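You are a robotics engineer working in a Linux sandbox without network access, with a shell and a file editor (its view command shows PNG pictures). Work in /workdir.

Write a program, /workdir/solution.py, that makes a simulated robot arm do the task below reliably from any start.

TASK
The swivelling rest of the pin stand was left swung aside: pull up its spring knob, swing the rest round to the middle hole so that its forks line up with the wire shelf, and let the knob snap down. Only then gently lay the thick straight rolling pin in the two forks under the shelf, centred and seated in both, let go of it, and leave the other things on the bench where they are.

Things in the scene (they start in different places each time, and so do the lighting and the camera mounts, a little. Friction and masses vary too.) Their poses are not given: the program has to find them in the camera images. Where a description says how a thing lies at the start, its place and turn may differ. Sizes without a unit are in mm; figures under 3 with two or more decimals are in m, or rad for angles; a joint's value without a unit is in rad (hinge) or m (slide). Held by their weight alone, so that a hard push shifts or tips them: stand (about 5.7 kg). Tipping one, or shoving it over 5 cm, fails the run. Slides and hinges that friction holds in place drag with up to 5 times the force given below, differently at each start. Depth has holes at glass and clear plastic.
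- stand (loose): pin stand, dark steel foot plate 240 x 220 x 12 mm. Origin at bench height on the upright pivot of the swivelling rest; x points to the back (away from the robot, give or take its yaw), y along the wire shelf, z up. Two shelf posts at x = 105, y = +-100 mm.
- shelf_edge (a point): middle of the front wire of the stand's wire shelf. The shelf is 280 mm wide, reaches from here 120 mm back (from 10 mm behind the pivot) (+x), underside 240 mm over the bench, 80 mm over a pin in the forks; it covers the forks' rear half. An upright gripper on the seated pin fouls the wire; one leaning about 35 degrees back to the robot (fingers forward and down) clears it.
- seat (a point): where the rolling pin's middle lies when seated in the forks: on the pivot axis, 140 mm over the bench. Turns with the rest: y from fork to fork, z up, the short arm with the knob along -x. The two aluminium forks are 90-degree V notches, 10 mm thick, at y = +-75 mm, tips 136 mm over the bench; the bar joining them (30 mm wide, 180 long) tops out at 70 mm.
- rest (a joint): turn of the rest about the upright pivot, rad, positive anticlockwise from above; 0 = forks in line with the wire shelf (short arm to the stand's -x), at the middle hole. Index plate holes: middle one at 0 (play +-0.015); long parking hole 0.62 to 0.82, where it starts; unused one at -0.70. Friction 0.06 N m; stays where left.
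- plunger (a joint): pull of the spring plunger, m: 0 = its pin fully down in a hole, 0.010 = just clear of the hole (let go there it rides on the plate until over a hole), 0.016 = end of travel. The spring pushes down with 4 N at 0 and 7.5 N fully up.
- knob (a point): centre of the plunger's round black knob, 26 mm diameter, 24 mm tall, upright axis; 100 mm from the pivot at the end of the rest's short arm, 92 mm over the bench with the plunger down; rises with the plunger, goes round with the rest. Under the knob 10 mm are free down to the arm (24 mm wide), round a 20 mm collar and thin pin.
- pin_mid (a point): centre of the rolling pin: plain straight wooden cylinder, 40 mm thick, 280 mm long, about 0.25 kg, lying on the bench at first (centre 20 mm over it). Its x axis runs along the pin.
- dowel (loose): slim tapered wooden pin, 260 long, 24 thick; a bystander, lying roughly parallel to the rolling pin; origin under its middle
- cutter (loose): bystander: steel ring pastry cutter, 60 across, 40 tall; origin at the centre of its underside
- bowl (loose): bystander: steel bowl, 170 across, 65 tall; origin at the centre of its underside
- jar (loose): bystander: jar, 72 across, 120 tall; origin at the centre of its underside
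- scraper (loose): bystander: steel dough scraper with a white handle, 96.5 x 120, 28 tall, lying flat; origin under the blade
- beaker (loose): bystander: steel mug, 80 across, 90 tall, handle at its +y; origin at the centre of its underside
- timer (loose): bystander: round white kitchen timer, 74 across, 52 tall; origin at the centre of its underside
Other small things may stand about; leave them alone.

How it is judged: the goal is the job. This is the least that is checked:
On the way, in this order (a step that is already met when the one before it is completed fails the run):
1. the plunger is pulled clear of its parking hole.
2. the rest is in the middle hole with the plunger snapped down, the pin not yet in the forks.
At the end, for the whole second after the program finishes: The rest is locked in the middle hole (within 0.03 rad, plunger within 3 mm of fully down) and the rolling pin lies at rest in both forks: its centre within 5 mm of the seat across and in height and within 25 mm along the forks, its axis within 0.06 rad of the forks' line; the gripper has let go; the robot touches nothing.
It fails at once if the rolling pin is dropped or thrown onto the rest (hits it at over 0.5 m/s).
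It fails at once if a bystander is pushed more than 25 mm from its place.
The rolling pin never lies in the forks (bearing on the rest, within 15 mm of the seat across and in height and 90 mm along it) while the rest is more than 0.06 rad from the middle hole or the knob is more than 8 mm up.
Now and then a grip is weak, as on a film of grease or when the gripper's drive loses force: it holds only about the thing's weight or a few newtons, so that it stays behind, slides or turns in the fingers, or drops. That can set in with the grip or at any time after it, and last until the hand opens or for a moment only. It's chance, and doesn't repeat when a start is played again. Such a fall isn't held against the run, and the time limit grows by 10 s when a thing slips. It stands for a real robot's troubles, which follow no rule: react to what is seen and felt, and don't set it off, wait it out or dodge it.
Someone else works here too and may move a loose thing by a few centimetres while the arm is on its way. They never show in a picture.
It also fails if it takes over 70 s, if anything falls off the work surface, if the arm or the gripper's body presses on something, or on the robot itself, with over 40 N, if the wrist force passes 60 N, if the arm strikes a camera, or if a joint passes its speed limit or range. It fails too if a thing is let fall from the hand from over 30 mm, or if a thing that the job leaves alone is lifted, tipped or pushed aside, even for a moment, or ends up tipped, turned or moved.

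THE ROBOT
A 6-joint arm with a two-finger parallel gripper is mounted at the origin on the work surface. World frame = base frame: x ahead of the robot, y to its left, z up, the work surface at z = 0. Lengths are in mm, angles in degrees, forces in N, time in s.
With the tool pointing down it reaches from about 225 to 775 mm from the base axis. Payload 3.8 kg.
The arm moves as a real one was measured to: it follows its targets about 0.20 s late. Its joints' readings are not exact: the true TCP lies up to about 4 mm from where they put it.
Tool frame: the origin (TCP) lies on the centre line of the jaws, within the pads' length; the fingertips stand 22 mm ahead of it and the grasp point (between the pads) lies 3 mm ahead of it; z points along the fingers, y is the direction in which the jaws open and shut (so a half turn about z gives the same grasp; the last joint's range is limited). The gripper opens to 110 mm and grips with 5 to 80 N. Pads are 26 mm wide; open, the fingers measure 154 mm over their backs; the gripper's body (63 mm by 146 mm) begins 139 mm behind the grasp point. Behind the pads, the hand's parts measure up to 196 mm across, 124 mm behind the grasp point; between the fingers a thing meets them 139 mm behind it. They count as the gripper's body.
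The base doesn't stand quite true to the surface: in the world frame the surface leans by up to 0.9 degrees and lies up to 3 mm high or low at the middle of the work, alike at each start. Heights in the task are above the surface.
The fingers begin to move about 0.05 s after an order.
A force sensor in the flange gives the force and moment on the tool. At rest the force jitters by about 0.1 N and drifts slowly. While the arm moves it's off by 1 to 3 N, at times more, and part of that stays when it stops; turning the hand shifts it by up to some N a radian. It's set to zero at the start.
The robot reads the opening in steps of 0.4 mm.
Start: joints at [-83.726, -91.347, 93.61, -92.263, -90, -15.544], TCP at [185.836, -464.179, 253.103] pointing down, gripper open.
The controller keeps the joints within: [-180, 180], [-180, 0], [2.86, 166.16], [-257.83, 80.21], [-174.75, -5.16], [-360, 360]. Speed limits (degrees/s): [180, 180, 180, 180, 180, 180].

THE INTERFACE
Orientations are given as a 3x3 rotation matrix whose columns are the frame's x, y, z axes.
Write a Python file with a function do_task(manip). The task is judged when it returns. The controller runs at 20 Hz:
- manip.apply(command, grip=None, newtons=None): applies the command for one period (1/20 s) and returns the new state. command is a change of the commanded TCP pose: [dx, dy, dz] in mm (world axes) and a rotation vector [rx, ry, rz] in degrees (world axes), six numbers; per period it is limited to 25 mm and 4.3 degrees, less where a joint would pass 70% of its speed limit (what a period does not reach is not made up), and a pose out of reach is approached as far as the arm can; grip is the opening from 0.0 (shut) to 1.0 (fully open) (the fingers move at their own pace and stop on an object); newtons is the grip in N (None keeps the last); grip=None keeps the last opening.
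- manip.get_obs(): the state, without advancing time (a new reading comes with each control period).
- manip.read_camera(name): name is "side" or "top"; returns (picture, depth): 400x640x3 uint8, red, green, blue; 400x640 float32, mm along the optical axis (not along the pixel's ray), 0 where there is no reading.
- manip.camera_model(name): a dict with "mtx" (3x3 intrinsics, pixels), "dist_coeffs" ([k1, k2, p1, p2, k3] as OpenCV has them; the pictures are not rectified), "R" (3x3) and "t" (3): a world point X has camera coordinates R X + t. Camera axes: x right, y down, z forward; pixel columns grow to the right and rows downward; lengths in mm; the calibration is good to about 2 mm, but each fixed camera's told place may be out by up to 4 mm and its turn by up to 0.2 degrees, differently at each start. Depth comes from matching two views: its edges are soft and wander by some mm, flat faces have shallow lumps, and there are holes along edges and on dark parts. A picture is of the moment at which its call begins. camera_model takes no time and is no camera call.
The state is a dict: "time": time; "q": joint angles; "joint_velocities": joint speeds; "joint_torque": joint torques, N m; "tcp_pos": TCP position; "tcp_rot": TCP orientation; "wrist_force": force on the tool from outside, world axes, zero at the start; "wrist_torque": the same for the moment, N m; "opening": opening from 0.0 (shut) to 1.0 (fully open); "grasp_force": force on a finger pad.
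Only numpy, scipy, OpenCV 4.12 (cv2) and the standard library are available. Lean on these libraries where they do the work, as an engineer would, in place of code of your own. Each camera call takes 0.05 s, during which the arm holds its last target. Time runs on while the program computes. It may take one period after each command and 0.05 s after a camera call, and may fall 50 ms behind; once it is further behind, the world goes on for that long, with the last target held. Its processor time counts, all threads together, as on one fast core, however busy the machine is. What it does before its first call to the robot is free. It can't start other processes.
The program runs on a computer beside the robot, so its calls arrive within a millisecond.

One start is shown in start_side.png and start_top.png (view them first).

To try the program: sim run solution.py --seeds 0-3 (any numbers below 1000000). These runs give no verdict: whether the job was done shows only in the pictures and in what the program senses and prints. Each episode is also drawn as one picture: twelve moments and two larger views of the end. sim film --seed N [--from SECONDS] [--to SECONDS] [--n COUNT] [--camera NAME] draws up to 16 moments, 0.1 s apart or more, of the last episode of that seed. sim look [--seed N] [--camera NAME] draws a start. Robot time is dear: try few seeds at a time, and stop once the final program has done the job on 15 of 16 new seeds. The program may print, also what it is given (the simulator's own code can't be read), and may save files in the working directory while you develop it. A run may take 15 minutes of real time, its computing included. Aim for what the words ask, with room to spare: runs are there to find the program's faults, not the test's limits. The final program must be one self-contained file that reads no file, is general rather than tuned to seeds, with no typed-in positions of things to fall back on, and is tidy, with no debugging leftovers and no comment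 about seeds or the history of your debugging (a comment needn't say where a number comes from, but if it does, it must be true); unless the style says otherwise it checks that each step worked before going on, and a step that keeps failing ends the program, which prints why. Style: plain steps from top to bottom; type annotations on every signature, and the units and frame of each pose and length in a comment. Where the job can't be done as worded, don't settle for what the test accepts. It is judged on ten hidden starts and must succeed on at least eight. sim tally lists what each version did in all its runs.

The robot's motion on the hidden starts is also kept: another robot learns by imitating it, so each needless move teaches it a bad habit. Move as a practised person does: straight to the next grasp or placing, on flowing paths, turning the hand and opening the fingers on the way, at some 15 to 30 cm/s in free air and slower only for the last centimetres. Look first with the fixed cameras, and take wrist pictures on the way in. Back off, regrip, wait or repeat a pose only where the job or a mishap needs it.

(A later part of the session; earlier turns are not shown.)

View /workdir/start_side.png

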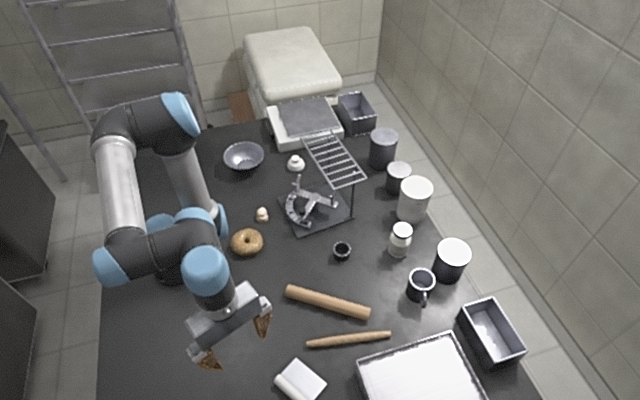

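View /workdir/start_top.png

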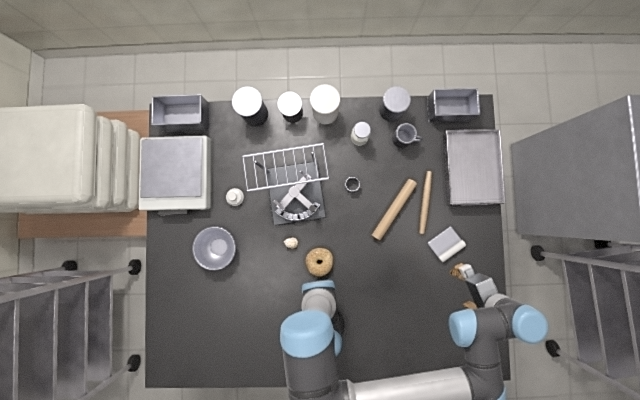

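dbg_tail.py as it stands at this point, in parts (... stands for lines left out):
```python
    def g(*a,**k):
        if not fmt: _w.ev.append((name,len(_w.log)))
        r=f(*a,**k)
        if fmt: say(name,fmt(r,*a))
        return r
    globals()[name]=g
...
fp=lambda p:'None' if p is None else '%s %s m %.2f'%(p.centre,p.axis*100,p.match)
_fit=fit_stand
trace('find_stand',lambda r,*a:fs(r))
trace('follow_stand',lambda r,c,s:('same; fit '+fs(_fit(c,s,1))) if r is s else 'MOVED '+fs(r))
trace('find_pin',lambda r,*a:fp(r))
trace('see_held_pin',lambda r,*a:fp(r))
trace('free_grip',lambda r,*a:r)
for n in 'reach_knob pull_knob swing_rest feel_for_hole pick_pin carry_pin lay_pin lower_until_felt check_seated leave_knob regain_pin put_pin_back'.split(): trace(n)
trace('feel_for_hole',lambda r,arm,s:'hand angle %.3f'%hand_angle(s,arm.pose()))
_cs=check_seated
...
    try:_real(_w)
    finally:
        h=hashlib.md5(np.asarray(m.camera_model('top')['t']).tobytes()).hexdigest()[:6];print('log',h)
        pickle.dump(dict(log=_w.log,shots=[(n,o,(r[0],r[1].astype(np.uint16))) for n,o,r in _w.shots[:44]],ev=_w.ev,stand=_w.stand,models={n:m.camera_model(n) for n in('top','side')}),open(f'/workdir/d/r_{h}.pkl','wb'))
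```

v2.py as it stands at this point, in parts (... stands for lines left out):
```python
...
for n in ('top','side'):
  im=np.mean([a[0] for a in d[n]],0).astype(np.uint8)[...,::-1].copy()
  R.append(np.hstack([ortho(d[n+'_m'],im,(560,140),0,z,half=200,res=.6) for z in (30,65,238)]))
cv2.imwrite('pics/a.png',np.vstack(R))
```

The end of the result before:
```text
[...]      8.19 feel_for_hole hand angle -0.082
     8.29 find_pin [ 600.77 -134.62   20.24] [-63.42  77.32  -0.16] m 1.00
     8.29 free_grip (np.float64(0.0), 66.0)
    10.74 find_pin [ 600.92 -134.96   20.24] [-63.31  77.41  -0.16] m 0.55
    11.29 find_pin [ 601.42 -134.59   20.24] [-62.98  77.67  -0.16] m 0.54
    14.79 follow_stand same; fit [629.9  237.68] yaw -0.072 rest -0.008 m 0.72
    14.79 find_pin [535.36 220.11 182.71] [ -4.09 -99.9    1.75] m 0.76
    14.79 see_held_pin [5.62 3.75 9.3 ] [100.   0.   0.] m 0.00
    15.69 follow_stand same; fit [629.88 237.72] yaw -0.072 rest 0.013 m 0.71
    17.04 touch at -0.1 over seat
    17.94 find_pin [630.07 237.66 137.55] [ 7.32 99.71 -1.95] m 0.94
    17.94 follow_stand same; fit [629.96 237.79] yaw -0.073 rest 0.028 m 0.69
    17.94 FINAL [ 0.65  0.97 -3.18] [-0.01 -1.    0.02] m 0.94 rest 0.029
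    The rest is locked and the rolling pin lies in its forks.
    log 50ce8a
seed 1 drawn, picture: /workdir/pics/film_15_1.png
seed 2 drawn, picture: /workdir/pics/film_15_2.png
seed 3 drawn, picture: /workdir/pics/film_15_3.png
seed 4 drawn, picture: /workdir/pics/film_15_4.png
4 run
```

```bash
cd /workdir; cat > plot.py <<'E'
import pickle,sys,numpy as np,cv2
from solution import turn_z
def clear(d):
    xy,yaw=d['stand'];W=np.array([(x,y,243) for x in (10,40,70,130) for y in range(-140,141,5)],float)@turn_z(yaw).T+[*xy,0]
    out=[]
    for c,g,n,o in d['log']:
        L=np.abs((W-o['tcp_pos'])@o['tcp_rot']*[1,1,0])+((W-o['tcp_pos'])@o['tcp_rot'])*[0,0,1];h=o['opening']*55
        def box(x,y,z0,z1): return np.linalg.norm(np.maximum(np.c_[L[:,0]-x,L[:,1]-y,np.maximum(z0-L[:,2],L[:,2]-z1)],0),axis=1).min()
        out.append(min(box(13,h+22,-121,22),box(32,max(73,h+43),-215,-121),box(50,50,-380,-215))-3)
    return np.array(out)
if __name__=='__main__':
  rows=[]
  for h in sys.argv[1:]:
    d=pickle.load(open(f'd/r_{h}.pkl','rb'));O=[l[3] for l in d['log']]
    t=np.array([o['time'] for o in O]);P=np.array([o['tcp_pos'] for o in O]);F=np.array([o['wrist_force'] for o in O])
    v=np.r_[0,np.linalg.norm(np.diff(P,axis=0),axis=1)/np.diff(t)]
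    im=np.full((420,1900,3),255,np.uint8);sx=1880/max(20,t[-1])
    def pl(y,c,o,k): cv2.polylines(im,[np.c_[t*sx,o-y*k].astype(np.int32)],False,c,1,cv2.LINE_AA)
    for y in (0,100,200,300): cv2.line(im,(0,170-y//2),(1900,170-y//2),(220,220,220))
    for y in (-10,0,10): cv2.line(im,(0,300-7*y),(1900,300-7*y),(220,220,220))
    pl(v,(0,0,0),170,.5);pl(np.array([o['opening']*110 for o in O]),(0,160,255),170,1);pl(P[:,2],(200,0,200),170,.5)
    for k,c in enumerate([(0,0,255),(0,160,0),(255,0,0)]):pl(F[:,k],c,300,7)
    for n,i in d['ev']:
        x=int(t[min(i,len(t)-1)]*sx);cv2.line(im,(x,0),(x,420),(180,180,180));cv2.putText(im,n[:9],(x,410),0,.45,(0,0,0))
    rows.append(im)
    if d['stand']:
      c=clear(d);print(h,'min shelf clearance',c.min().round(),'at',t[c.argmin()].round(1),'knob phase',c[t<9].min().round(),'max jolt/5',np.linalg.norm(F[5:]-F[:-5],axis=1)[v[5:]>60].max().round(1))
  cv2.imwrite('pics/a.png',np.vstack(rows))
E
python3 plot.py 8361b2 662cdd 648bf2 50ce8a
```

View /workdir/pics/a.png

```text
8361b2 min shelf clearance 16.0 at 18.4 knob phase 52.0 max jolt/5 5.1
662cdd min shelf clearance 21.0 at 19.4 knob phase 46.0 max jolt/5 5.5
648bf2 min shelf clearance 18.0 at 16.4 knob phase 58.0 max jolt/5 6.4
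50ce8a min shelf clearance 15.0 at 17.7 knob phase 44.0 max jolt/5 6.0
```

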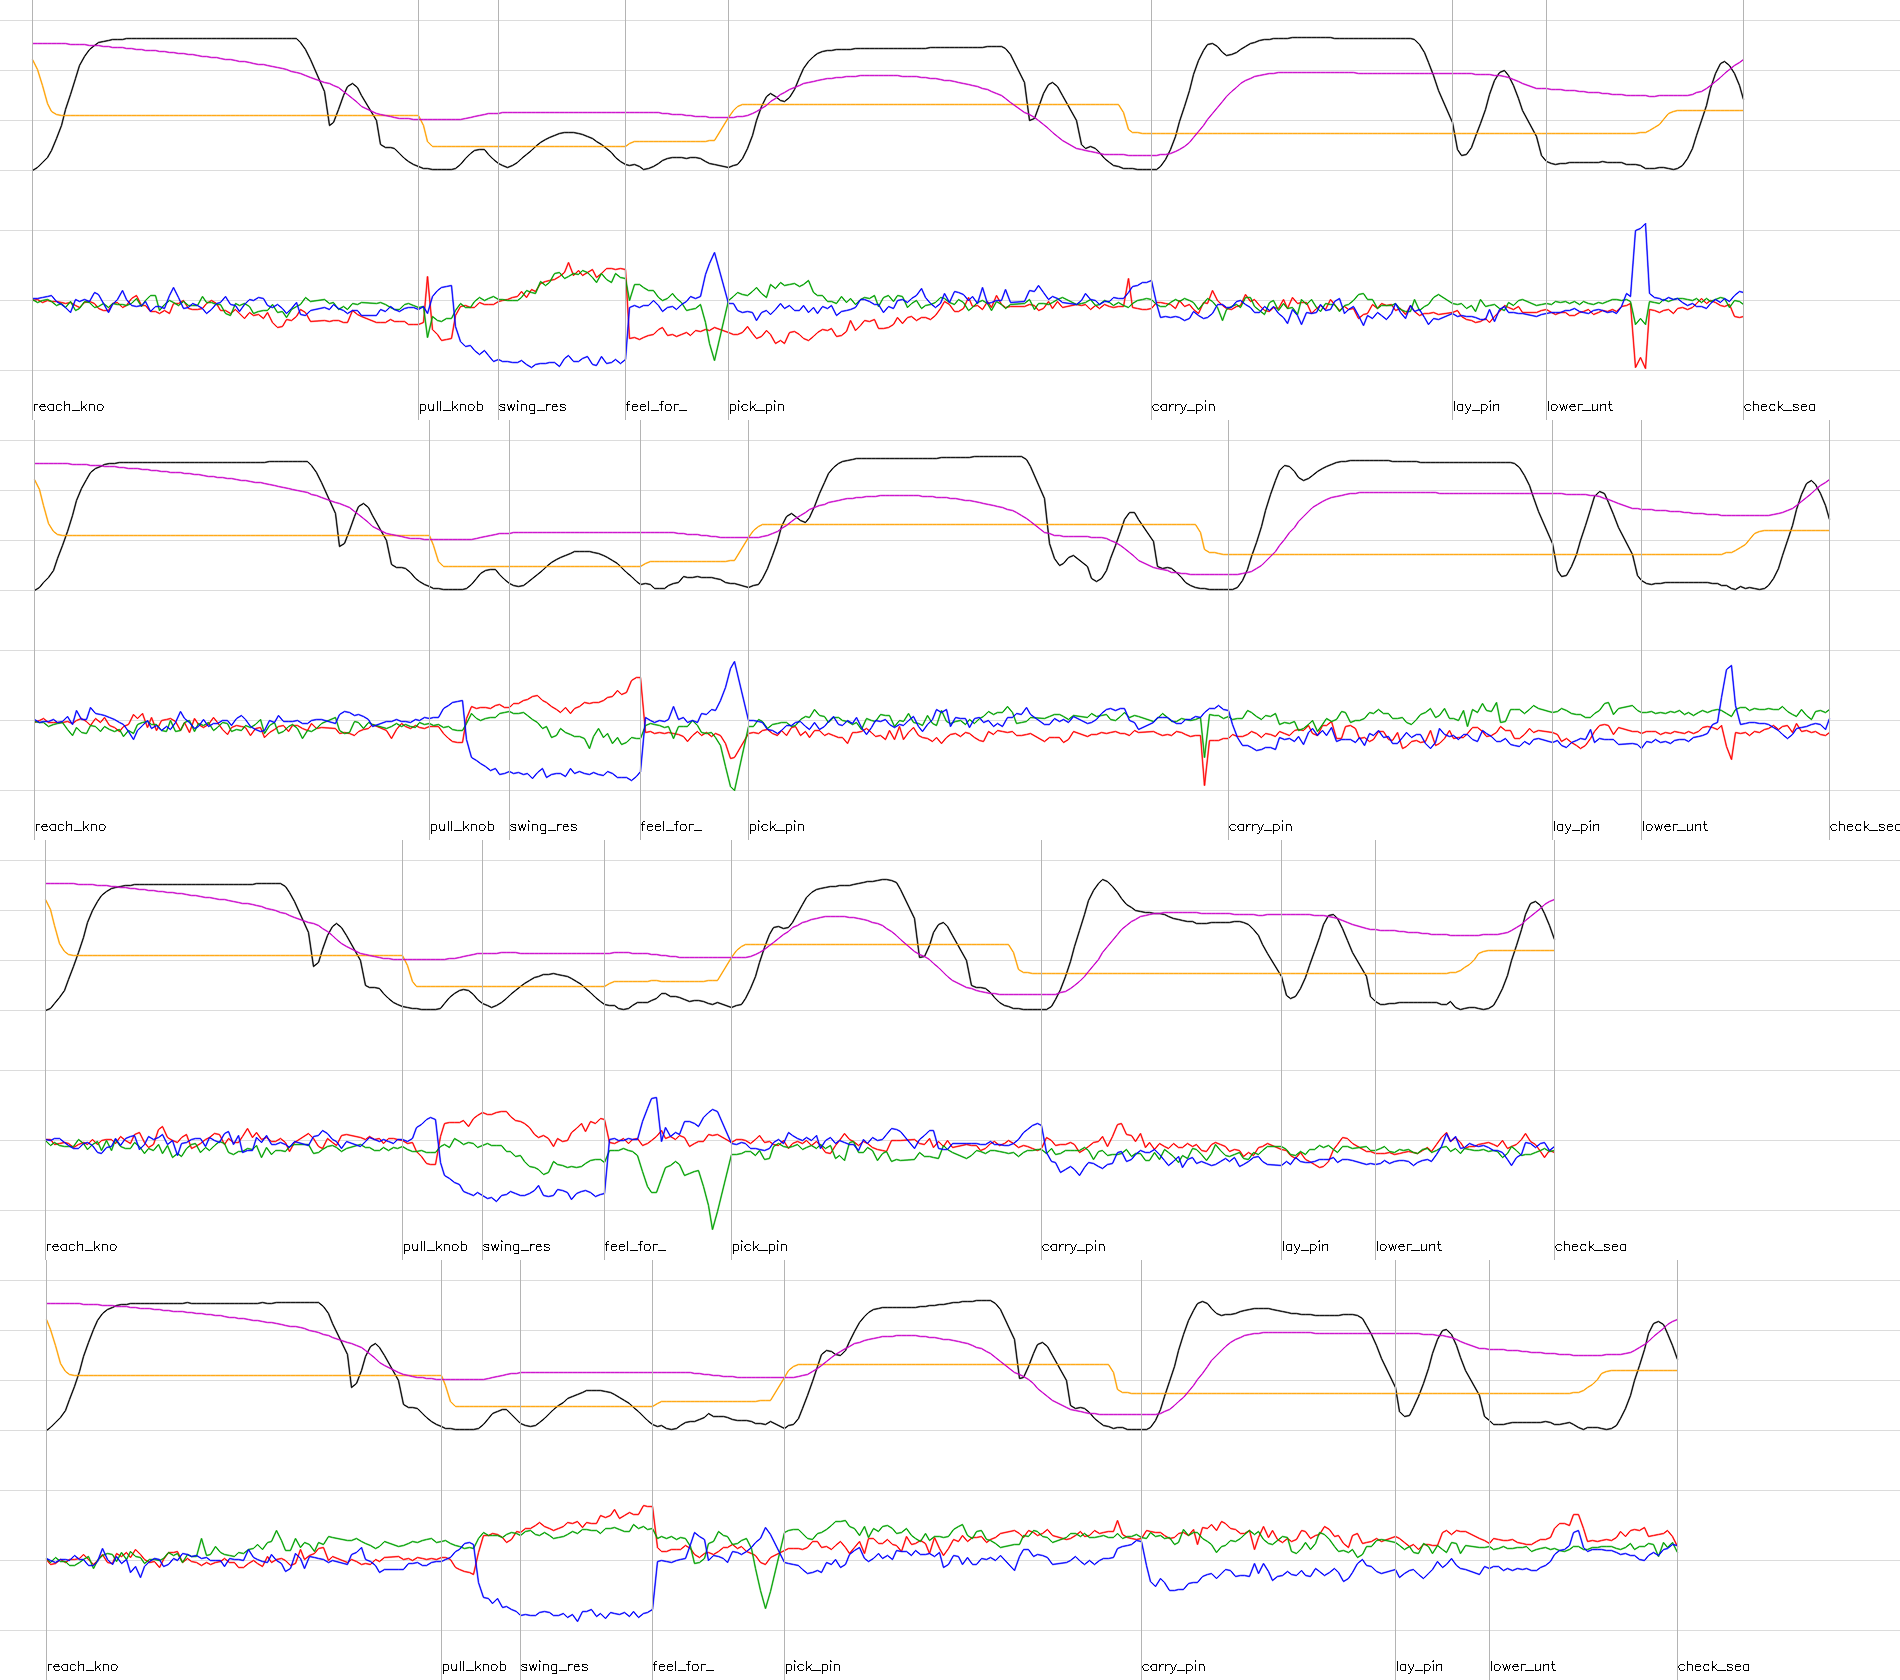

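```bash
cd /workdir; python3 - <<'E'
from ed import F
f=F()
f.rep("SEAT_LEAN = np.radians(40)","SEAT_LEAN = np.radians(43)")
f.rep('''UP = np.array([0.0, 0.0, 1.0])
''','''UP = np.array([0.0, 0.0, 1.0])
HAND_DOWN = np.diag([1.0, -1.0, -1.0])  # tool axes in the world with the fingers pointing down
''')
f.rep('''    def shifted(self''','''    def local(self, points: Array) -> Array:
        """World points (mm) in this pose's tool frame."""
        return (points - self.pos) @ self.rot

    def shifted(self''')
f.rep('''    in_hand = (surface - camera.hand.pos) @ camera.hand.rot
    surface = surface[np.any(np.abs(in_hand - [0, 0, -60]) > [30, 90, 90], axis=1)]  # the fingers are orange too
''','''    surface = surface[hand_clearance(camera.hand.local(surface), FULL_OPENING) > 12]  # the fingers look like wood
''')
f.rep('''# ---------------------------------------------------------------- cameras
''','''def hand_clearance(points: Array, opening: float) -> Array:
    """How far (mm) points in the tool frame lie outside the hand, with its jaws' gap (mm) filled in."""
    x, y, z = np.abs(points[..., 0]), np.abs(points[..., 1]), points[..., 2]
    fingers = np.maximum.reduce([x - 13, y - (opening / 2 + 22), z - 22])
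    body = np.maximum.reduce([x - 40, y - max(73, opening / 2 + 43), z + 121])
    return np.minimum(fingers, body)


# ---------------------------------------------------------------- cameras
''')
f.rep('''

def stand_outline''','''
    def local(self, points: Array) -> Array:
        """World points (mm) in the stand frame."""
        return (points - self.world([0, 0, 0])) @ self.axes()


def stand_outline''')
f.between("def free_grip","class Scene","")
f.rep('''        self.stand = find_stand(*self.cameras, self.bench)
''','''        self.stand = find_stand(*self.cameras, self.bench)
        self.pin_spot: Pin | None = None  # where the rolling pin was first picked up
''')
f.between("def plan_path","    degree = min",'''def pose_coordinates(poses: Sequence[Pose]) -> Array:
    """Per pose: world place (mm), then heading, roll and pitch scaled to mm. Blends keep a held pin level."""
    angles = Rotation.from_matrix([p.rot @ HAND_DOWN for p in poses]).as_euler("ZXY")
    return np.column_stack([[p.pos for p in poses], TURN_LEVER * np.unwrap(angles, axis=0)])


def pose_from(coordinates: Array) -> Pose:
    """The pose of one row of `pose_coordinates`."""
    return Pose(coordinates[:3], Rotation.from_euler("ZXY", coordinates[3:] / TURN_LEVER).as_matrix() @ HAND_DOWN)


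def plan_path(poses: Sequence[Pose], start_speed: float, end_speed: float) -> list[Pose]:
    """One pose per period on a curve from the first pose to the last, rounding the others (speeds in mm/s)."""
''')
f.rep("BSpline(knots, control, degree)","BSpline(knots, pose_coordinates(poses), degree)")
f.between("    turns = Rotation.from_euler(\"ZXY\", path","\n\nclass Arm","    return [pose_from(row) for row in path]\n")
f.rep('''        self.forces = deque''','''        self.held: Pin | None = None  # the rolling pin in the tool frame while it is gripped
        self.forces = deque''')
f.rep('''    def opening(self)''','''    def steady_force(self) -> Array:
        """The force (world, N) averaged over the last few periods."""
        return np.mean(list(self.forces)[-3:], axis=0)

    def opening(self)''')
f.between("    def glide","    def settle",'''    def glide(self, poses: Sequence[Pose], opening: float | None = None, end_speed: float = 0.0) -> None:
        """Move to the last pose, rounding the others, to arrive at `end_speed` (mm/s); stop on a mishap."""
        self.forces.clear()
        for pose in plan_path([self.target, *poses], self.speed, end_speed):
            self.step(pose, opening)
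            self.mind_pin()
            self.mind_bump()
        self.speed = end_speed

''')
f.rep('''further than the rolling pin allows."""
        if self.opening() < 2 * PIN_RADIUS - 12:
''','''further than the held pin allows."""
        if self.held is not None and self.opening() < 2 * PIN_RADIUS - 12:
            self.held = None
''')
f.between("def approach","def keep_trying",'''def round_the_shelf(stand: Stand, start: Pose, end: Pose) -> list[Pose]:
    """For a long move, a pose half way that is at carrying height and well in front of the shelf."""
    if np.linalg.norm((end.pos - start.pos)[:2]) < 200:
        return []
    middle = pose_from(pose_coordinates([start, end]).mean(axis=0))
    x, y, _ = stand.local(middle.pos)
    return [Pose(stand.world([min(x, -150), y, CARRY_HEIGHT + PIN_REACH]), middle.rot)]


def approach(arm: Arm, stand: Stand, goal: Pose, opening: float, aim: Callable[[Pose], Pose]) -> None:
    """Bring the fingers, open by `opening` (mm), round a thing at `goal`.

    `aim` takes pictures on the way in and returns the goal, corrected if the thing was moved.
    """
    start = arm.target
    short = -goal.local(start.pos)[2]
    if short > HOVER + 50 or not start.near(goal.back(short), 8, 0.1):  # unless in line for a regrip
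        via = [start.back(d) for d in (25, 80) if start.pos[2] < KNOB_HEIGHT + 30]
        if np.linalg.norm(goal.pos - start.pos) > 220:
            via += [*round_the_shelf(stand, start, goal)[:len(via)], goal.back(HOVER + 50)]
        arm.glide([*via, goal.back(HOVER)], opening, end_speed=150)
        for _ in range(TRIES):
            planned, goal = goal, aim(goal)
            if goal.near(planned, 8, 0.1):
                break
            arm.speed = 0.0
            arm.glide([goal.back(HOVER)])
        short = HOVER
    if short > 20:
        arm.glide([goal.back(0.55 * short), goal.back(8)], opening, end_speed=40)
        if not aim(goal).near(goal, 8, 0.15):
            raise Mishap("the thing was moved just as the hand came to it")
    arm.glide([goal], opening)
    arm.settle()


''')
i=f.s.index("def hand_angle")
f.s=f.s[:i]+'''def hand_angle(stand: Stand, pose: Pose) -> float:
    """The rest's angle (rad) at which the knob would be between the pads of a hand at `pose`."""
    x, y, _ = stand.local(pose.back(-GRASP_POINT).pos)
    return float(np.arctan2(-y, -x))


def reach_knob(arm: Arm, scene: Scene) -> None:
    """Bring the open fingers round the knob."""
    def aim(goal: Pose) -> Pose:
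        stand = scene.look_at_stand()
        return knob_pose(stand, stand.rest, 0, goal)

    approach(arm, scene.stand, knob_pose(scene.stand, scene.stand.rest, 0, arm.target), KNOB_OPENING, aim)


def pull_knob(arm: Arm, stand: Stand) -> float:
    """Grip the knob and pull it up; its spring must then be felt. Returns the hand's lift (mm)."""
    unloaded = arm.steady_force()
    arm.grip(KNOB_WIDTH, 25)
    low = arm.pose()
    parked = stand.rest > 0.6  # elsewhere the plunger may be riding on the plate, near the end of its travel
    for lift in np.linspace(0, KNOB_PULL, 7 if parked else 25)[1:]:
        arm.step(knob_pose(stand, stand.rest, lift, arm.target))
        if (unloaded - arm.force())[2] > 13:
            lift = (arm.pose().pos - low.pos)[2] - 1
            arm.step(knob_pose(stand, stand.rest, lift, arm.target))
            break
    arm.hold(0.2)
    pull = (unloaded - arm.force())[2]
    if pull < 4 or arm.opening() < KNOB_WIDTH - 8:
        raise Mishap(f"the knob did not come up with the fingers (pull {pull:.1f} N)")
    return lift


def swing_rest(arm: Arm, stand: Stand, lift: float, end: float) -> None:
    """Carry the knob, `lift` (mm) up, along its arc to the angle `end` (rad), giving way along the radius."""
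    start_force = arm.force()
    give = 0.0  # mm towards the pivot
    count = round((0.5 + 1.1 * abs(end - stand.rest)) / PERIOD)
    for t in np.linspace(0, 1, count + 1)[1:]:
        angle = stand.rest + (end - stand.rest) * t * t * (3 - 2 * t)
        axes = stand.axes(angle)
        radial, drag, _ = (arm.force() - start_force) @ axes
        if abs(drag) > 12:
            raise Mishap("the rest does not swing: the plunger is in a hole")
        give += 0.025 * (radial - np.clip(radial, -3, 3))
        arm.step(knob_pose(stand, angle, lift, arm.target).shifted(give * axes[:, 0]))
    arm.hold(0.15)


def feel_for_hole(arm: Arm, stand: Stand) -> None:
    """Let the plunger ride on the plate and nudge the knob on until it snaps down and stops the rest."""
    angle, lift = hand_angle(stand, arm.target), 7.0  # at this lift (mm) the pads meet the knob up or down
    arm.hold(PERIOD, KNOB_WIDTH + 4)
    arm.step(knob_pose(stand, angle, lift, arm.target))
    arm.hold(0.15)
    unloaded = arm.force()
    for direction in (-1, 1):
        while direction * angle < 0.2:
            angle += direction * 0.18 * PERIOD
            arm.step(knob_pose(stand, angle, lift, arm.target))
            if direction * (arm.force() - unloaded) @ stand.axes(angle)[:, 1] > 10:
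                arm.step(arm.pose(), KNOB_OPENING)
                return
    raise Mishap("the plunger found no hole")


def lock_rest(arm: Arm, scene: Scene) -> None:
    """One attempt at taking the rest from where it is to the middle hole."""
    reach_knob(arm, scene)
    if abs(scene.stand.rest) > 0.1:
        lift = pull_knob(arm, scene.stand)
        swing_rest(arm, scene.stand, lift, 0.07)
    feel_for_hole(arm, scene.stand)
    rest = scene.look_at_rest()
    if abs(rest) > 0.05:
        raise Mishap(f"the rest stopped {rest:.2f} rad from the middle hole")


def release_knob(arm: Arm, scene: Scene) -> None:
    """After a mishap: let go, and see how the rest stands now."""
    arm.step(arm.pose(), KNOB_OPENING)
    arm.hold(0.2)
    scene.look_at_rest()


# ---------------------------------------------------------------- moving the rolling pin

def stand_obstacles() -> Array:
    """Points (mm, stand frame) on the parts of the locked stand that a hand could hit."""
    def rod(start: Sequence[float], end: Sequence[float]) -> Array:
        return np.linspace(start, end, int(np.linalg.norm(np.subtract(end, start)) / 10) + 2)

    parts = [rod((x, -150, z), (x, 150, z)) for x in (0, 60, 130) for z in (SHELF_HEIGHT - 12, SHELF_HEIGHT + 10)]
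    parts += [rod((x, -110, 12), (x, 110, 12)) for x in range(-120, 121, 24)]
    parts += [np.array([(-r * np.cos(a), -r * np.sin(a), INDEX_HEIGHT) for r in (86, 114) for a in np.arange(-1, 1, 0.1)])]
    for side in (-1, 1):
        parts += [rod((105, 100 * side, 12), (105, 100 * side, SHELF_HEIGHT)),                      # posts
                  rod((15 * side, -90, BAR_HEIGHT), (15 * side, 90, BAR_HEIGHT)),                   # bar
                  rod((-112, 12 * side, BAR_HEIGHT), (-15, 12 * side, BAR_HEIGHT)),                 # short arm
                  rod((-112, 12 * side, KNOB_HEIGHT + 12), (-88, 12 * side, KNOB_HEIGHT + 12))]     # knob
        parts += [rod((0, 75 * side, 105), tip) for tip in
                  ((-28, 75 * side, 136), (28, 75 * side, 136), (0, 75 * side, BAR_HEIGHT))]        # forks
    return np.vstack(parts)


def pin_grasp(pin: Pin, offset: float, fingers: Array, like: Pose) -> Pose:
    """The grasp `offset` (mm) along the pin from its centre, the fingers pointing near `fingers` (world)."""
    jaws = unit(np.cross(fingers, pin.axis))
    rot = hand_axes(unit(np.cross(pin.axis, jaws)), jaws, like)
    return Pose(pin.centre + offset * pin.axis, rot).back(PIN_REACH)


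def choose_grasp(scene: Scene, pin: Pin, like: Pose) -> tuple[Pose, float]:
    """The most central, upright grasp that leaves the hand room, and how far (mm) to open for it."""
    top = scene.cameras[0]
    rows, cols = np.nonzero(top.depth[::2, ::2])
    cloud = top.points(2 * rows, 2 * cols)
    cloud = cloud[np.linalg.norm((cloud - pin.centre)[:, :2], axis=1) < 180]
    height = cloud[:, 2] - scene.bench.height(cloud)
    others = cloud[(height > 14) & (height < 135)
                   & (np.linalg.norm(np.cross(cloud - pin.centre, pin.axis), axis=1) > PIN_RADIUS + 14)
                   & (hand_clearance(top.hand.local(cloud), FULL_OPENING) > 25)
                   & (np.abs(scene.stand.local(cloud)[:, :2]).max(axis=1) > 130)]
    obstacles = np.vstack([others, scene.stand.world(stand_obstacles())])
    choices = []
    for lean in SEAT_LEAN * np.array([0, -1 / 3, 1 / 3, -2 / 3, 2 / 3, -1, 1]):
        central = pin_grasp(pin, 0, Rotation.from_rotvec(lean * pin.axis).apply(-UP), like)
        for offset in (0, -20, 20, -40, 40, -70, 70, -100, 100):
            grasp = central.shifted(offset * pin.axis)
            local = grasp.local(obstacles)
            for opening in (66.0, 54.0):
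                tip = grasp.pos + 22 * grasp.rot[:, 2]
                over_bench = tip[2] - scene.bench.height(tip) - np.abs(grasp.rot[2, :2]) @ [13, opening / 2 + 8]
                room = min(hand_clearance(local, opening).min(), 3 * (over_bench - 4), 3.0)
                choices.append((room - 0.12 * abs(offset) - 5 * abs(lean) + 0.15 * (opening - 66), grasp, opening))
        if max(choice[0] for choice in choices) > 0:
            break
    return max(choices, key=lambda choice: choice[0])[1:]


def pick_pin(arm: Arm, scene: Scene, pin: Pin) -> None:
    """Go to the pin and grip it."""
    def aim(goal: Pose) -> Pose:
        nonlocal pin
        seen = scene.look_at_pin(pin)
        if seen is None or pin.near(seen, 4, 0.04):
            return goal
        pin = seen
        return choose_grasp(scene, pin, goal)[0]

    goal, opening = choose_grasp(scene, pin, arm.target)
    approach(arm, scene.stand, goal, opening, aim)
    arm.grip(2 * PIN_RADIUS, 45)
    arm.held = Pin(arm.target.local(pin.centre) * [1, 0, 1], np.array([1.0, 0.0, 0.0]))
    scene.pin_spot = scene.pin_spot or pin


def holding_pose(held: Pin, centre: Array, rot: Array) -> Pose:
    """The pose near the axes `rot` that holds the pin (`held`, tool frame) along their x, at `centre` (world)."""
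    rot = rot @ Rotation.from_euler("y", np.arctan(held.axis[2] / held.axis[0])).as_matrix()
    return Pose(centre - rot @ held.centre, rot)


def seat_pose(arm: Arm, stand: Stand, ahead: float, above: float) -> Pose:
    """The leaning pose that holds the pin `ahead` (mm) in front of the seat and `above` (mm) it."""
    sin, cos = np.sin(SEAT_LEAN), np.cos(SEAT_LEAN)
    rot = hand_axes(stand.axes() @ [sin, 0, -cos], stand.axes() @ [cos, 0, sin], arm.target)
    return holding_pose(arm.held, stand.world([-ahead, 0, SEAT_HEIGHT + above]), rot)


def see_held_pin(scene: Scene, held: Pin) -> Pin:
    """The pin in the tool frame as the latest pictures show it, `held` being what is expected."""
    hand = scene.cameras[0].hand
    views = [camera.riding_with_hand(hand) for camera in scene.cameras]
    pin = find_pin(views, scene.bench, Pin(hand.pos + hand.rot @ held.centre, hand.rot @ held.axis))
    if pin is None or abs(hand.local(pin.centre)[1]) > 15:
        raise Mishap("the rolling pin is not to be seen between the fingers")
    seen = Pin(hand.local(pin.centre), pin.axis @ hand.rot)
    return replace(seen, axis=held.axis) if seen.near(held, np.inf, 0.06) else seen


def set_down(arm: Arm, depth: float) -> None:
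    """Go slowly down by at most `depth` (mm) until the held pin bears on something, and let go."""
    unloaded = arm.steady_force()
    step = 15 * PERIOD  # mm per period
    for _ in range(round(depth / step)):
        arm.step(arm.target.shifted(-step * UP))
        arm.mind_pin()
        if (arm.force() - unloaded)[2] > 5:
            touch, arm.held = arm.pose(), None
            for opening in (38, 41, 44, 48, 54, 58, 58):
                arm.step(touch, opening, 10)
            return
    raise Mishap("the rolling pin met nothing to lie on")


def carry_pin(arm: Arm, scene: Scene) -> None:
    """Bring the pin in front of the forks, and see there how it lies in the fingers."""
    start = arm.target
    goal = seat_pose(arm, scene.stand, 85, CARRY_HEIGHT - SEAT_HEIGHT)
    rise = max(CARRY_HEIGHT + PIN_REACH - start.pos[2], 10) / -start.rot[2, 2]
    arm.glide([start.back(0.3 * rise), start.back(rise), *round_the_shelf(scene.stand, start, goal), goal], end_speed=60)
    for _ in range(TRIES):
        arm.hold(PERIOD)
        scene.look_at_stand()
        arm.held = see_held_pin(scene, arm.held)
        if abs(arm.held.centre[0]) > 50 or abs(arm.held.axis[2]) > 0.45:
            put_pin_back(arm, scene)
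            raise Mishap("the rolling pin was held too far off centre or askew, and was laid down again")
        planned, goal = goal, seat_pose(arm, scene.stand, 85, CARRY_HEIGHT - SEAT_HEIGHT)
        if goal.near(planned, 15, 0.1):
            return
        arm.glide([goal])


def put_pin_back(arm: Arm, scene: Scene) -> None:
    """Lay the held pin level on the spot where it first lay."""
    spot = holding_pose(arm.held, scene.pin_spot.centre, pin_grasp(scene.pin_spot, 0, -UP, arm.target).rot)
    high = spot.shifted((CARRY_HEIGHT - PIN_RADIUS) * UP)
    arm.glide([*round_the_shelf(scene.stand, arm.target, high), high, spot.shifted(60 * UP), spot.shifted(12 * UP)])
    arm.hold(0.3)
    set_down(arm, 28)


def lay_pin(arm: Arm, scene: Scene) -> None:
    """Take the held pin in under the shelf, lower it into the forks and draw back."""
    stand = scene.stand
    arm.glide([seat_pose(arm, stand, ahead, above) for ahead, above in ((30, 38), (0, 28), (0, 10))])
    if np.linalg.norm(scene.look_at_stand().xy - stand.xy) > 6:
        raise Mishap("the stand was moved just as the pin came to it")
    if not see_held_pin(scene, arm.held).near(arm.held, 12, 0.1):
        raise Mishap("the rolling pin shifted in the fingers")
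    arm.hold(0.1)
    set_down(arm, 25)
    arm.glide([arm.target.back(110)])
    arm.hold(0.1)


def seated(stand: Stand, pin: Pin | None) -> bool:
    """Whether the pin is seen centred in both forks; the limits (mm, rad) allow for the cameras' errors."""
    if pin is None:
        return False
    off = np.abs(stand.local(pin.centre) - [0, 0, SEAT_HEIGHT])
    return bool(np.all(off < [5, 15, 9]) and abs(pin.axis @ stand.axes()[:, 1]) > np.cos(0.07))


def place_pin(arm: Arm, scene: Scene) -> None:
    """One attempt at getting the pin into the forks, starting from the latest pictures."""
    if arm.held is None:
        pin = find_pin(scene.cameras, scene.bench)
        if seated(scene.stand, pin):
            return
        if pin is None:
            arm.glide([arm.target.back(60), *round_the_shelf(scene.stand, arm.target, arm.home), arm.home])
            raise Mishap("the rolling pin is not to be seen; the arm has moved out of the view")
        pick_pin(arm, scene, pin)
    carry_pin(arm, scene)
    lay_pin(arm, scene)
    if not seated(scene.stand, scene.look_at_pin(Pin(scene.stand.world([0, 0, SEAT_HEIGHT]), scene.stand.axes()[:, 1]))):
        raise Mishap("the rolling pin is not seen seated in the forks")


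def regain_pin(arm: Arm, scene: Scene) -> None:
    """After a mishap: unless the pin is still held, open, draw clear and watch until it lies still."""
    arm.hold(0.15)
    if arm.held is not None and arm.opening() > 2 * PIN_RADIUS - 12:
        return
    arm.held = None
    arm.hold(0.1, 58)
    x, y, z = scene.stand.local(arm.target.pos)
    retreat = 90.0 if x > -60 and abs(y) < 200 else (KNOB_HEIGHT + 35 - z) / -arm.target.rot[2, 2]
    if retreat > 0:
        arm.glide([arm.target.back(retreat)])
    before = scene.look_at_pin()
    for _ in range(25):
        arm.hold(0.15)
        pin = scene.look_at_pin(before)
        if pin is None or (before is not None and pin.near(before, 2, 0.03)):
            break
        before = pin
    scene.stand = follow_stand(scene.cameras, scene.stand)


def do_task(manip: Any) -> None:
    """Look, lock the rest in its middle hole, then lay the rolling pin in its forks."""
    try:
        scene = Scene(manip)
        arm = Arm(manip)
        keep_trying("Locking the rest", lambda: lock_rest(arm, scene), lambda: release_knob(arm, scene))
        keep_trying("Placing the pin", lambda: place_pin(arm, scene), lambda: regain_pin(arm, scene))
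        print("The rest is locked and the rolling pin lies in its forks.")
    except Failure as failure:
        print(f"Stopped: {failure}.")
'''
f.rep('''    def look_at_pin(''','''    def look_at_rest(self) -> float:
        """As `look_at_stand`, but also find the rest's turn afresh. Returns that turn (rad)."""
        stand = self.look_at_stand()
        self.stand = replace(stand, rest=fit_stand(self.cameras, search_rest(self.cameras, stand)).rest)
        return self.stand.rest

    def look_at_pin(''')
f.between('''    centre: Array       # world, mm''','''

def thick_wood''','''    centre: Array       # mm; world frame unless said to be in the tool frame
    axis: Array         # unit vector in the same frame, either way along the pin
    match: float = 0.0  # share of its outline that the pictures bear out

    def near(self, other: Pin, distance: float, angle: float) -> bool:
        """Whether the other pin is within `distance` (mm) and `angle` (rad)."""
        return bool(np.linalg.norm(other.centre - self.centre) < distance and abs(other.axis @ self.axis) > np.cos(angle))
''')
f.rep("rounds: int = 3) -> Stand","rounds: int = 3) -> Stand")
f.save()
f=F('dbg_tail.py')
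f.rep("trace('free_grip',lambda r,*a:r)","trace('choose_grasp',lambda r,s,p,l:'off %s z %s open %s'%(r[0].local(p.centre),r[0].rot[:,2],r[1]))\n_lr=Scene.look_at_rest\ndef _l(s):\n    r=_lr(s);say('rest %.3f'%r);return r\nScene.look_at_rest=_l")
f.rep("lower_until_felt check_seated leave_knob","set_down release_knob")
f.between("_cs=check","def do_task","""trace('seated',lambda r,s,p:(setattr(_w,'stand',(s.xy,s.yaw)),'%s '%r+('None' if p is None else '%s %s'%(s.local(p.centre)-[0,0,140],p.axis@s.axes())))[1])
_lp=set_down
def set_down(arm,d):
    z=arm.target.pos[2];_lp(arm,d);say('touch at %.1f over seat'%(10-z+arm.target.pos[2]))
""")
f.rep("trace('find_pin',lambda r,*a:fp(r))","trace('find_pin',lambda r,*a:fp(r))")
f.rep("""        if fmt: say(name,fmt(r,*a))""","""        if fmt:
            t=fmt(r,*a)
            if t: say(name,t)""")
f.rep("('same; fit '+fs(_fit(c,s,1))) if r is s","'' if r is s")
f.save()
E
cat solution.py dbg_tail.py > dbg.py; sim run dbg.py --seeds 5-10
```

```text
seed 5: ran (31.55 s, 0.2 s of it while the program computed)
  peaks (forces smoothed over 0.04 s; joint_speed as a share of its limit): {'wrist_N': 10.53, 'joint_speed': 0.34}
  printed:
     0.30 find_stand [656.54  94.52] yaw 0.028 rest 0.626 m 0.84
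    Locking the rest: the plunger found no hole
    10.60 follow_stand MOVED [655.28  89.28] yaw 0.087 rest 0.626 m 0.70
    10.60 rest 0.019
    Locking the rest: the plunger found no hole
    15.35 follow_stand MOVED [653.87  83.68] yaw 0.147 rest 0.019 m 0.80
    15.35 rest 0.016
    Locking the rest: the plunger found no hole
    20.10 follow_stand MOVED [652.81  78.16] yaw 0.206 rest 0.016 m 0.80
    20.10 rest 0.013
    Locking the rest: the plunger found no hole
    25.95 follow_stand MOVED [652.23  72.88] yaw 0.262 rest 0.013 m 0.80
    25.95 rest 0.012
    Locking the rest: the plunger found no hole
    Stopped: Locking the rest went wrong 5 times.
    log 0eff6d
seed 6: ran (30.59 s, 0.14 s of it while the program computed)
  peaks (forces smoothed over 0.04 s; joint_speed as a share of its limit): {'wrist_N': 11.2, 'joint_speed': 0.36}
  printed:
     0.24 find_stand [593.45 126.76] yaw 0.069 rest 0.822 m 0.86
    Locking the rest: the plunger found no hole
    10.69 follow_stand MOVED [591.72 121.24] yaw 0.128 rest 0.822 m 0.68
    10.69 rest 0.027
    Locking the rest: the plunger found no hole
    15.44 follow_stand MOVED [590.53 115.54] yaw 0.188 rest 0.027 m 0.82
    15.44 rest 0.026
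    Locking the rest: the plunger found no hole
    20.19 follow_stand MOVED [589.75 109.91] yaw 0.247 rest 0.026 m 0.81
    20.19 rest 0.024
    Locking the rest: the plunger found no hole
    24.89 follow_stand MOVED [589.39 104.4 ] yaw 0.305 rest 0.024 m 0.81
    24.89 rest 0.028
    Locking the rest: the plunger found no hole
    Stopped: Locking the rest went wrong 5 times.
    log c7e7a6
seed 7: ran (30.47 s, 0.17 s of it while the program computed)
  peaks (forces smoothed over 0.04 s; joint_speed as a share of its limit): {'wrist_N': 8.99, 'joint_speed': 0.33}
  printed:
     0.27 find_stand [687.39 122.26] yaw 0.004 rest 0.681 m 0.70
    Locking the rest: the plunger found no hole
    10.77 follow_stand MOVED [686.03 116.14] yaw 0.072 rest 0.681 m 0.55
    10.77 rest 0.021
    Locking the rest: the plunger found no hole
    15.42 follow_stand MOVED [684.32 110.26] yaw 0.137 rest 0.021 m 0.67
    15.42 rest 0.025
    Locking the rest: the plunger found no hole
    20.07 follow_stand MOVED [683.45 104.34] yaw 0.201 rest 0.025 m 0.66
    20.07 rest 0.025
    Locking the rest: the plunger found no hole
    24.82 follow_stand MOVED [682.69  98.3 ] yaw 0.267 rest 0.025 m 0.68
    24.82 rest 0.020
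    Locking the rest: the plunger found no hole
    Stopped: Locking the rest went wrong 5 times.
    log ed75a3
seed 8: ran (30.56 s, 0.16 s of it while the program computed)
  peaks (forces smoothed over 0.04 s; joint_speed as a share of its limit): {'wrist_N': 8.46, 'joint_speed': 0.36}
  printed:
     0.26 find_stand [577.58 193.3 ] yaw 0.253 rest 0.798 m 0.75
    Locking the rest: the plunger found no hole
    10.86 follow_stand MOVED [577.57 187.17] yaw 0.319 rest 0.798 m 0.59
    10.86 rest 0.029
    Locking the rest: the plunger found no hole
    15.56 follow_stand MOVED [577.54 181.05] yaw 0.384 rest 0.029 m 0.73
    15.56 rest 0.021
    Locking the rest: the plunger found no hole
    20.21 follow_stand MOVED [578.2  175.15] yaw 0.446 rest 0.021 m 0.73
    20.21 rest 0.025
    Locking the rest: the plunger found no hole
    24.96 follow_stand MOVED [579.13 169.09] yaw 0.510 rest 0.025 m 0.74
    24.96 rest 0.023
    Locking the rest: the plunger found no hole
    Stopped: Locking the rest went wrong 5 times.
    log a04c55
seed 9: ran (30.8 s, 0.15 s of it while the program computed)
  peaks (forces smoothed over 0.04 s; joint_speed as a share of its limit): {'wrist_N': 13.32, 'joint_speed': 0.4}; upsets: ['pin was moved 22 mm at 17.6 s']
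  printed:
     0.20 find_stand [591.06 198.66] yaw 0.252 rest 0.760 m 0.82
    Locking the rest: the plunger found no hole
    10.70 follow_stand MOVED [589.77 194.63] yaw 0.291 rest 0.760 m 0.65
    10.70 rest 0.025
    15.10 feel_for_hole hand angle -0.066
    15.20 follow_stand MOVED [586.6  201.69] yaw 0.207 rest 0.025 m 0.80
    15.20 rest 0.027
    15.20 find_pin [ 512.81 -319.68   20.22] [ -2.86 -99.96   0.03] m 0.97
    15.20 seated False [-179.32 -495.08 -120.  ] [-0.23 -0.97  0.  ]
    15.20 choose_grasp off [ 0. -0. 10.] z [-0. -0. -1.] open 66.0
    18.10 find_pin [ 494.25 -330.01   20.11] [ -2.29 -99.97   0.03] m 0.68
    18.10 choose_grasp off [-0.  0. 10.] z [-0. -0. -1.] open 66.0
    18.55 find_pin [ 494.18 -328.33   20.11] [ -1.91 -99.98   0.03] m 0.62
    19.25 find_pin [ 493.86 -328.83   20.1 ] [ -1.83 -99.98   0.03] m 0.58
    Placing the pin: the rolling pin slipped out of the fingers
    21.30 find_pin [ 493.37 -327.98   20.1 ] [ 1.86 99.98 -0.03] m 0.64
    21.55 find_pin [ 493.44 -328.98   20.1 ] [ 1.96 99.98 -0.03] m 0.64
    21.55 find_pin [ 493.45 -328.88   20.1 ] [ -1.96 -99.98   0.03] m 0.64
    21.55 seated False [-200.15 -500.1  -120.  ] [-0.22 -0.97 -0.  ]
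    21.55 choose_grasp off [20. -0. 10.] z [-0. -0. -1.] open 66.0
    21.95 find_pin [ 493.42 -327.64   20.1 ] [ -1.89 -99.98   0.03] m 0.64
    22.50 find_pin [ 493.13 -327.33   20.1 ] [ -1.79 -99.98   0.03] m 0.61
    26.25 find_pin [502.01 162.98 182.6 ] [-18.02  98.33  -2.37] m 0.73
    26.25 see_held_pin [17.88 -1.66 10.61] [100.   0.   0.] m 0.00
    27.15 find_pin [578.3  200.11 161.51] [-18.9   98.17  -2.24] m 0.70
    27.15 see_held_pin [18.03 -2.   10.84] [100.   0.   0.] m 0.00
    28.45 touch at 0.6 over seat
    29.45 find_pin [586.01 200.64 140.74] [-21.24  97.67  -2.96] m 0.92
    29.45 seated True [ 0.07 -1.15  0.27] [-0.01  1.   -0.03]
    The rest is locked and the rolling pin lies in its forks.
    log f1079f
seed 10: ran (33.32 s, 0.22 s of it while the program computed)
  peaks (forces smoothed over 0.04 s; joint_speed as a share of its limit): {'wrist_N': 11.55, 'joint_speed': 0.34}
  printed:
     0.27 find_stand [649.48 219.35] yaw -0.031 rest 0.727 m 0.85
    Locking the rest: the plunger found no hole
    10.97 follow_stand MOVED [647.03 215.05] yaw 0.016 rest 0.727 m 0.67
    10.97 rest 0.029
    Locking the rest: the plunger found no hole
    15.72 follow_stand MOVED [645.05 210.97] yaw 0.060 rest 0.029 m 0.81
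    15.72 rest 0.025
    Locking the rest: the plunger found no hole
    20.52 follow_stand MOVED [643.32 206.65] yaw 0.107 rest 0.025 m 0.80
    20.52 rest 0.023
    Locking the rest: the plunger found no hole
    26.42 follow_stand MOVED [641.93 202.45] yaw 0.153 rest 0.023 m 0.80
    26.42 rest 0.023
    Locking the rest: the plunger found no hole
    Stopped: Locking the rest went wrong 5 times.
    log 6e73da
seed 5 drawn, picture: /workdir/pics/film_21_5.png
seed 6 drawn, picture: /workdir/pics/film_21_6.png
seed 7 drawn, picture: /workdir/pics/film_21_7.png
seed 8 drawn, picture: /workdir/pics/film_21_8.png
seed 9 drawn, picture: /workdir/pics/film_21_9.png
seed 10 drawn, picture: /workdir/pics/film_21_10.png
6 run
```

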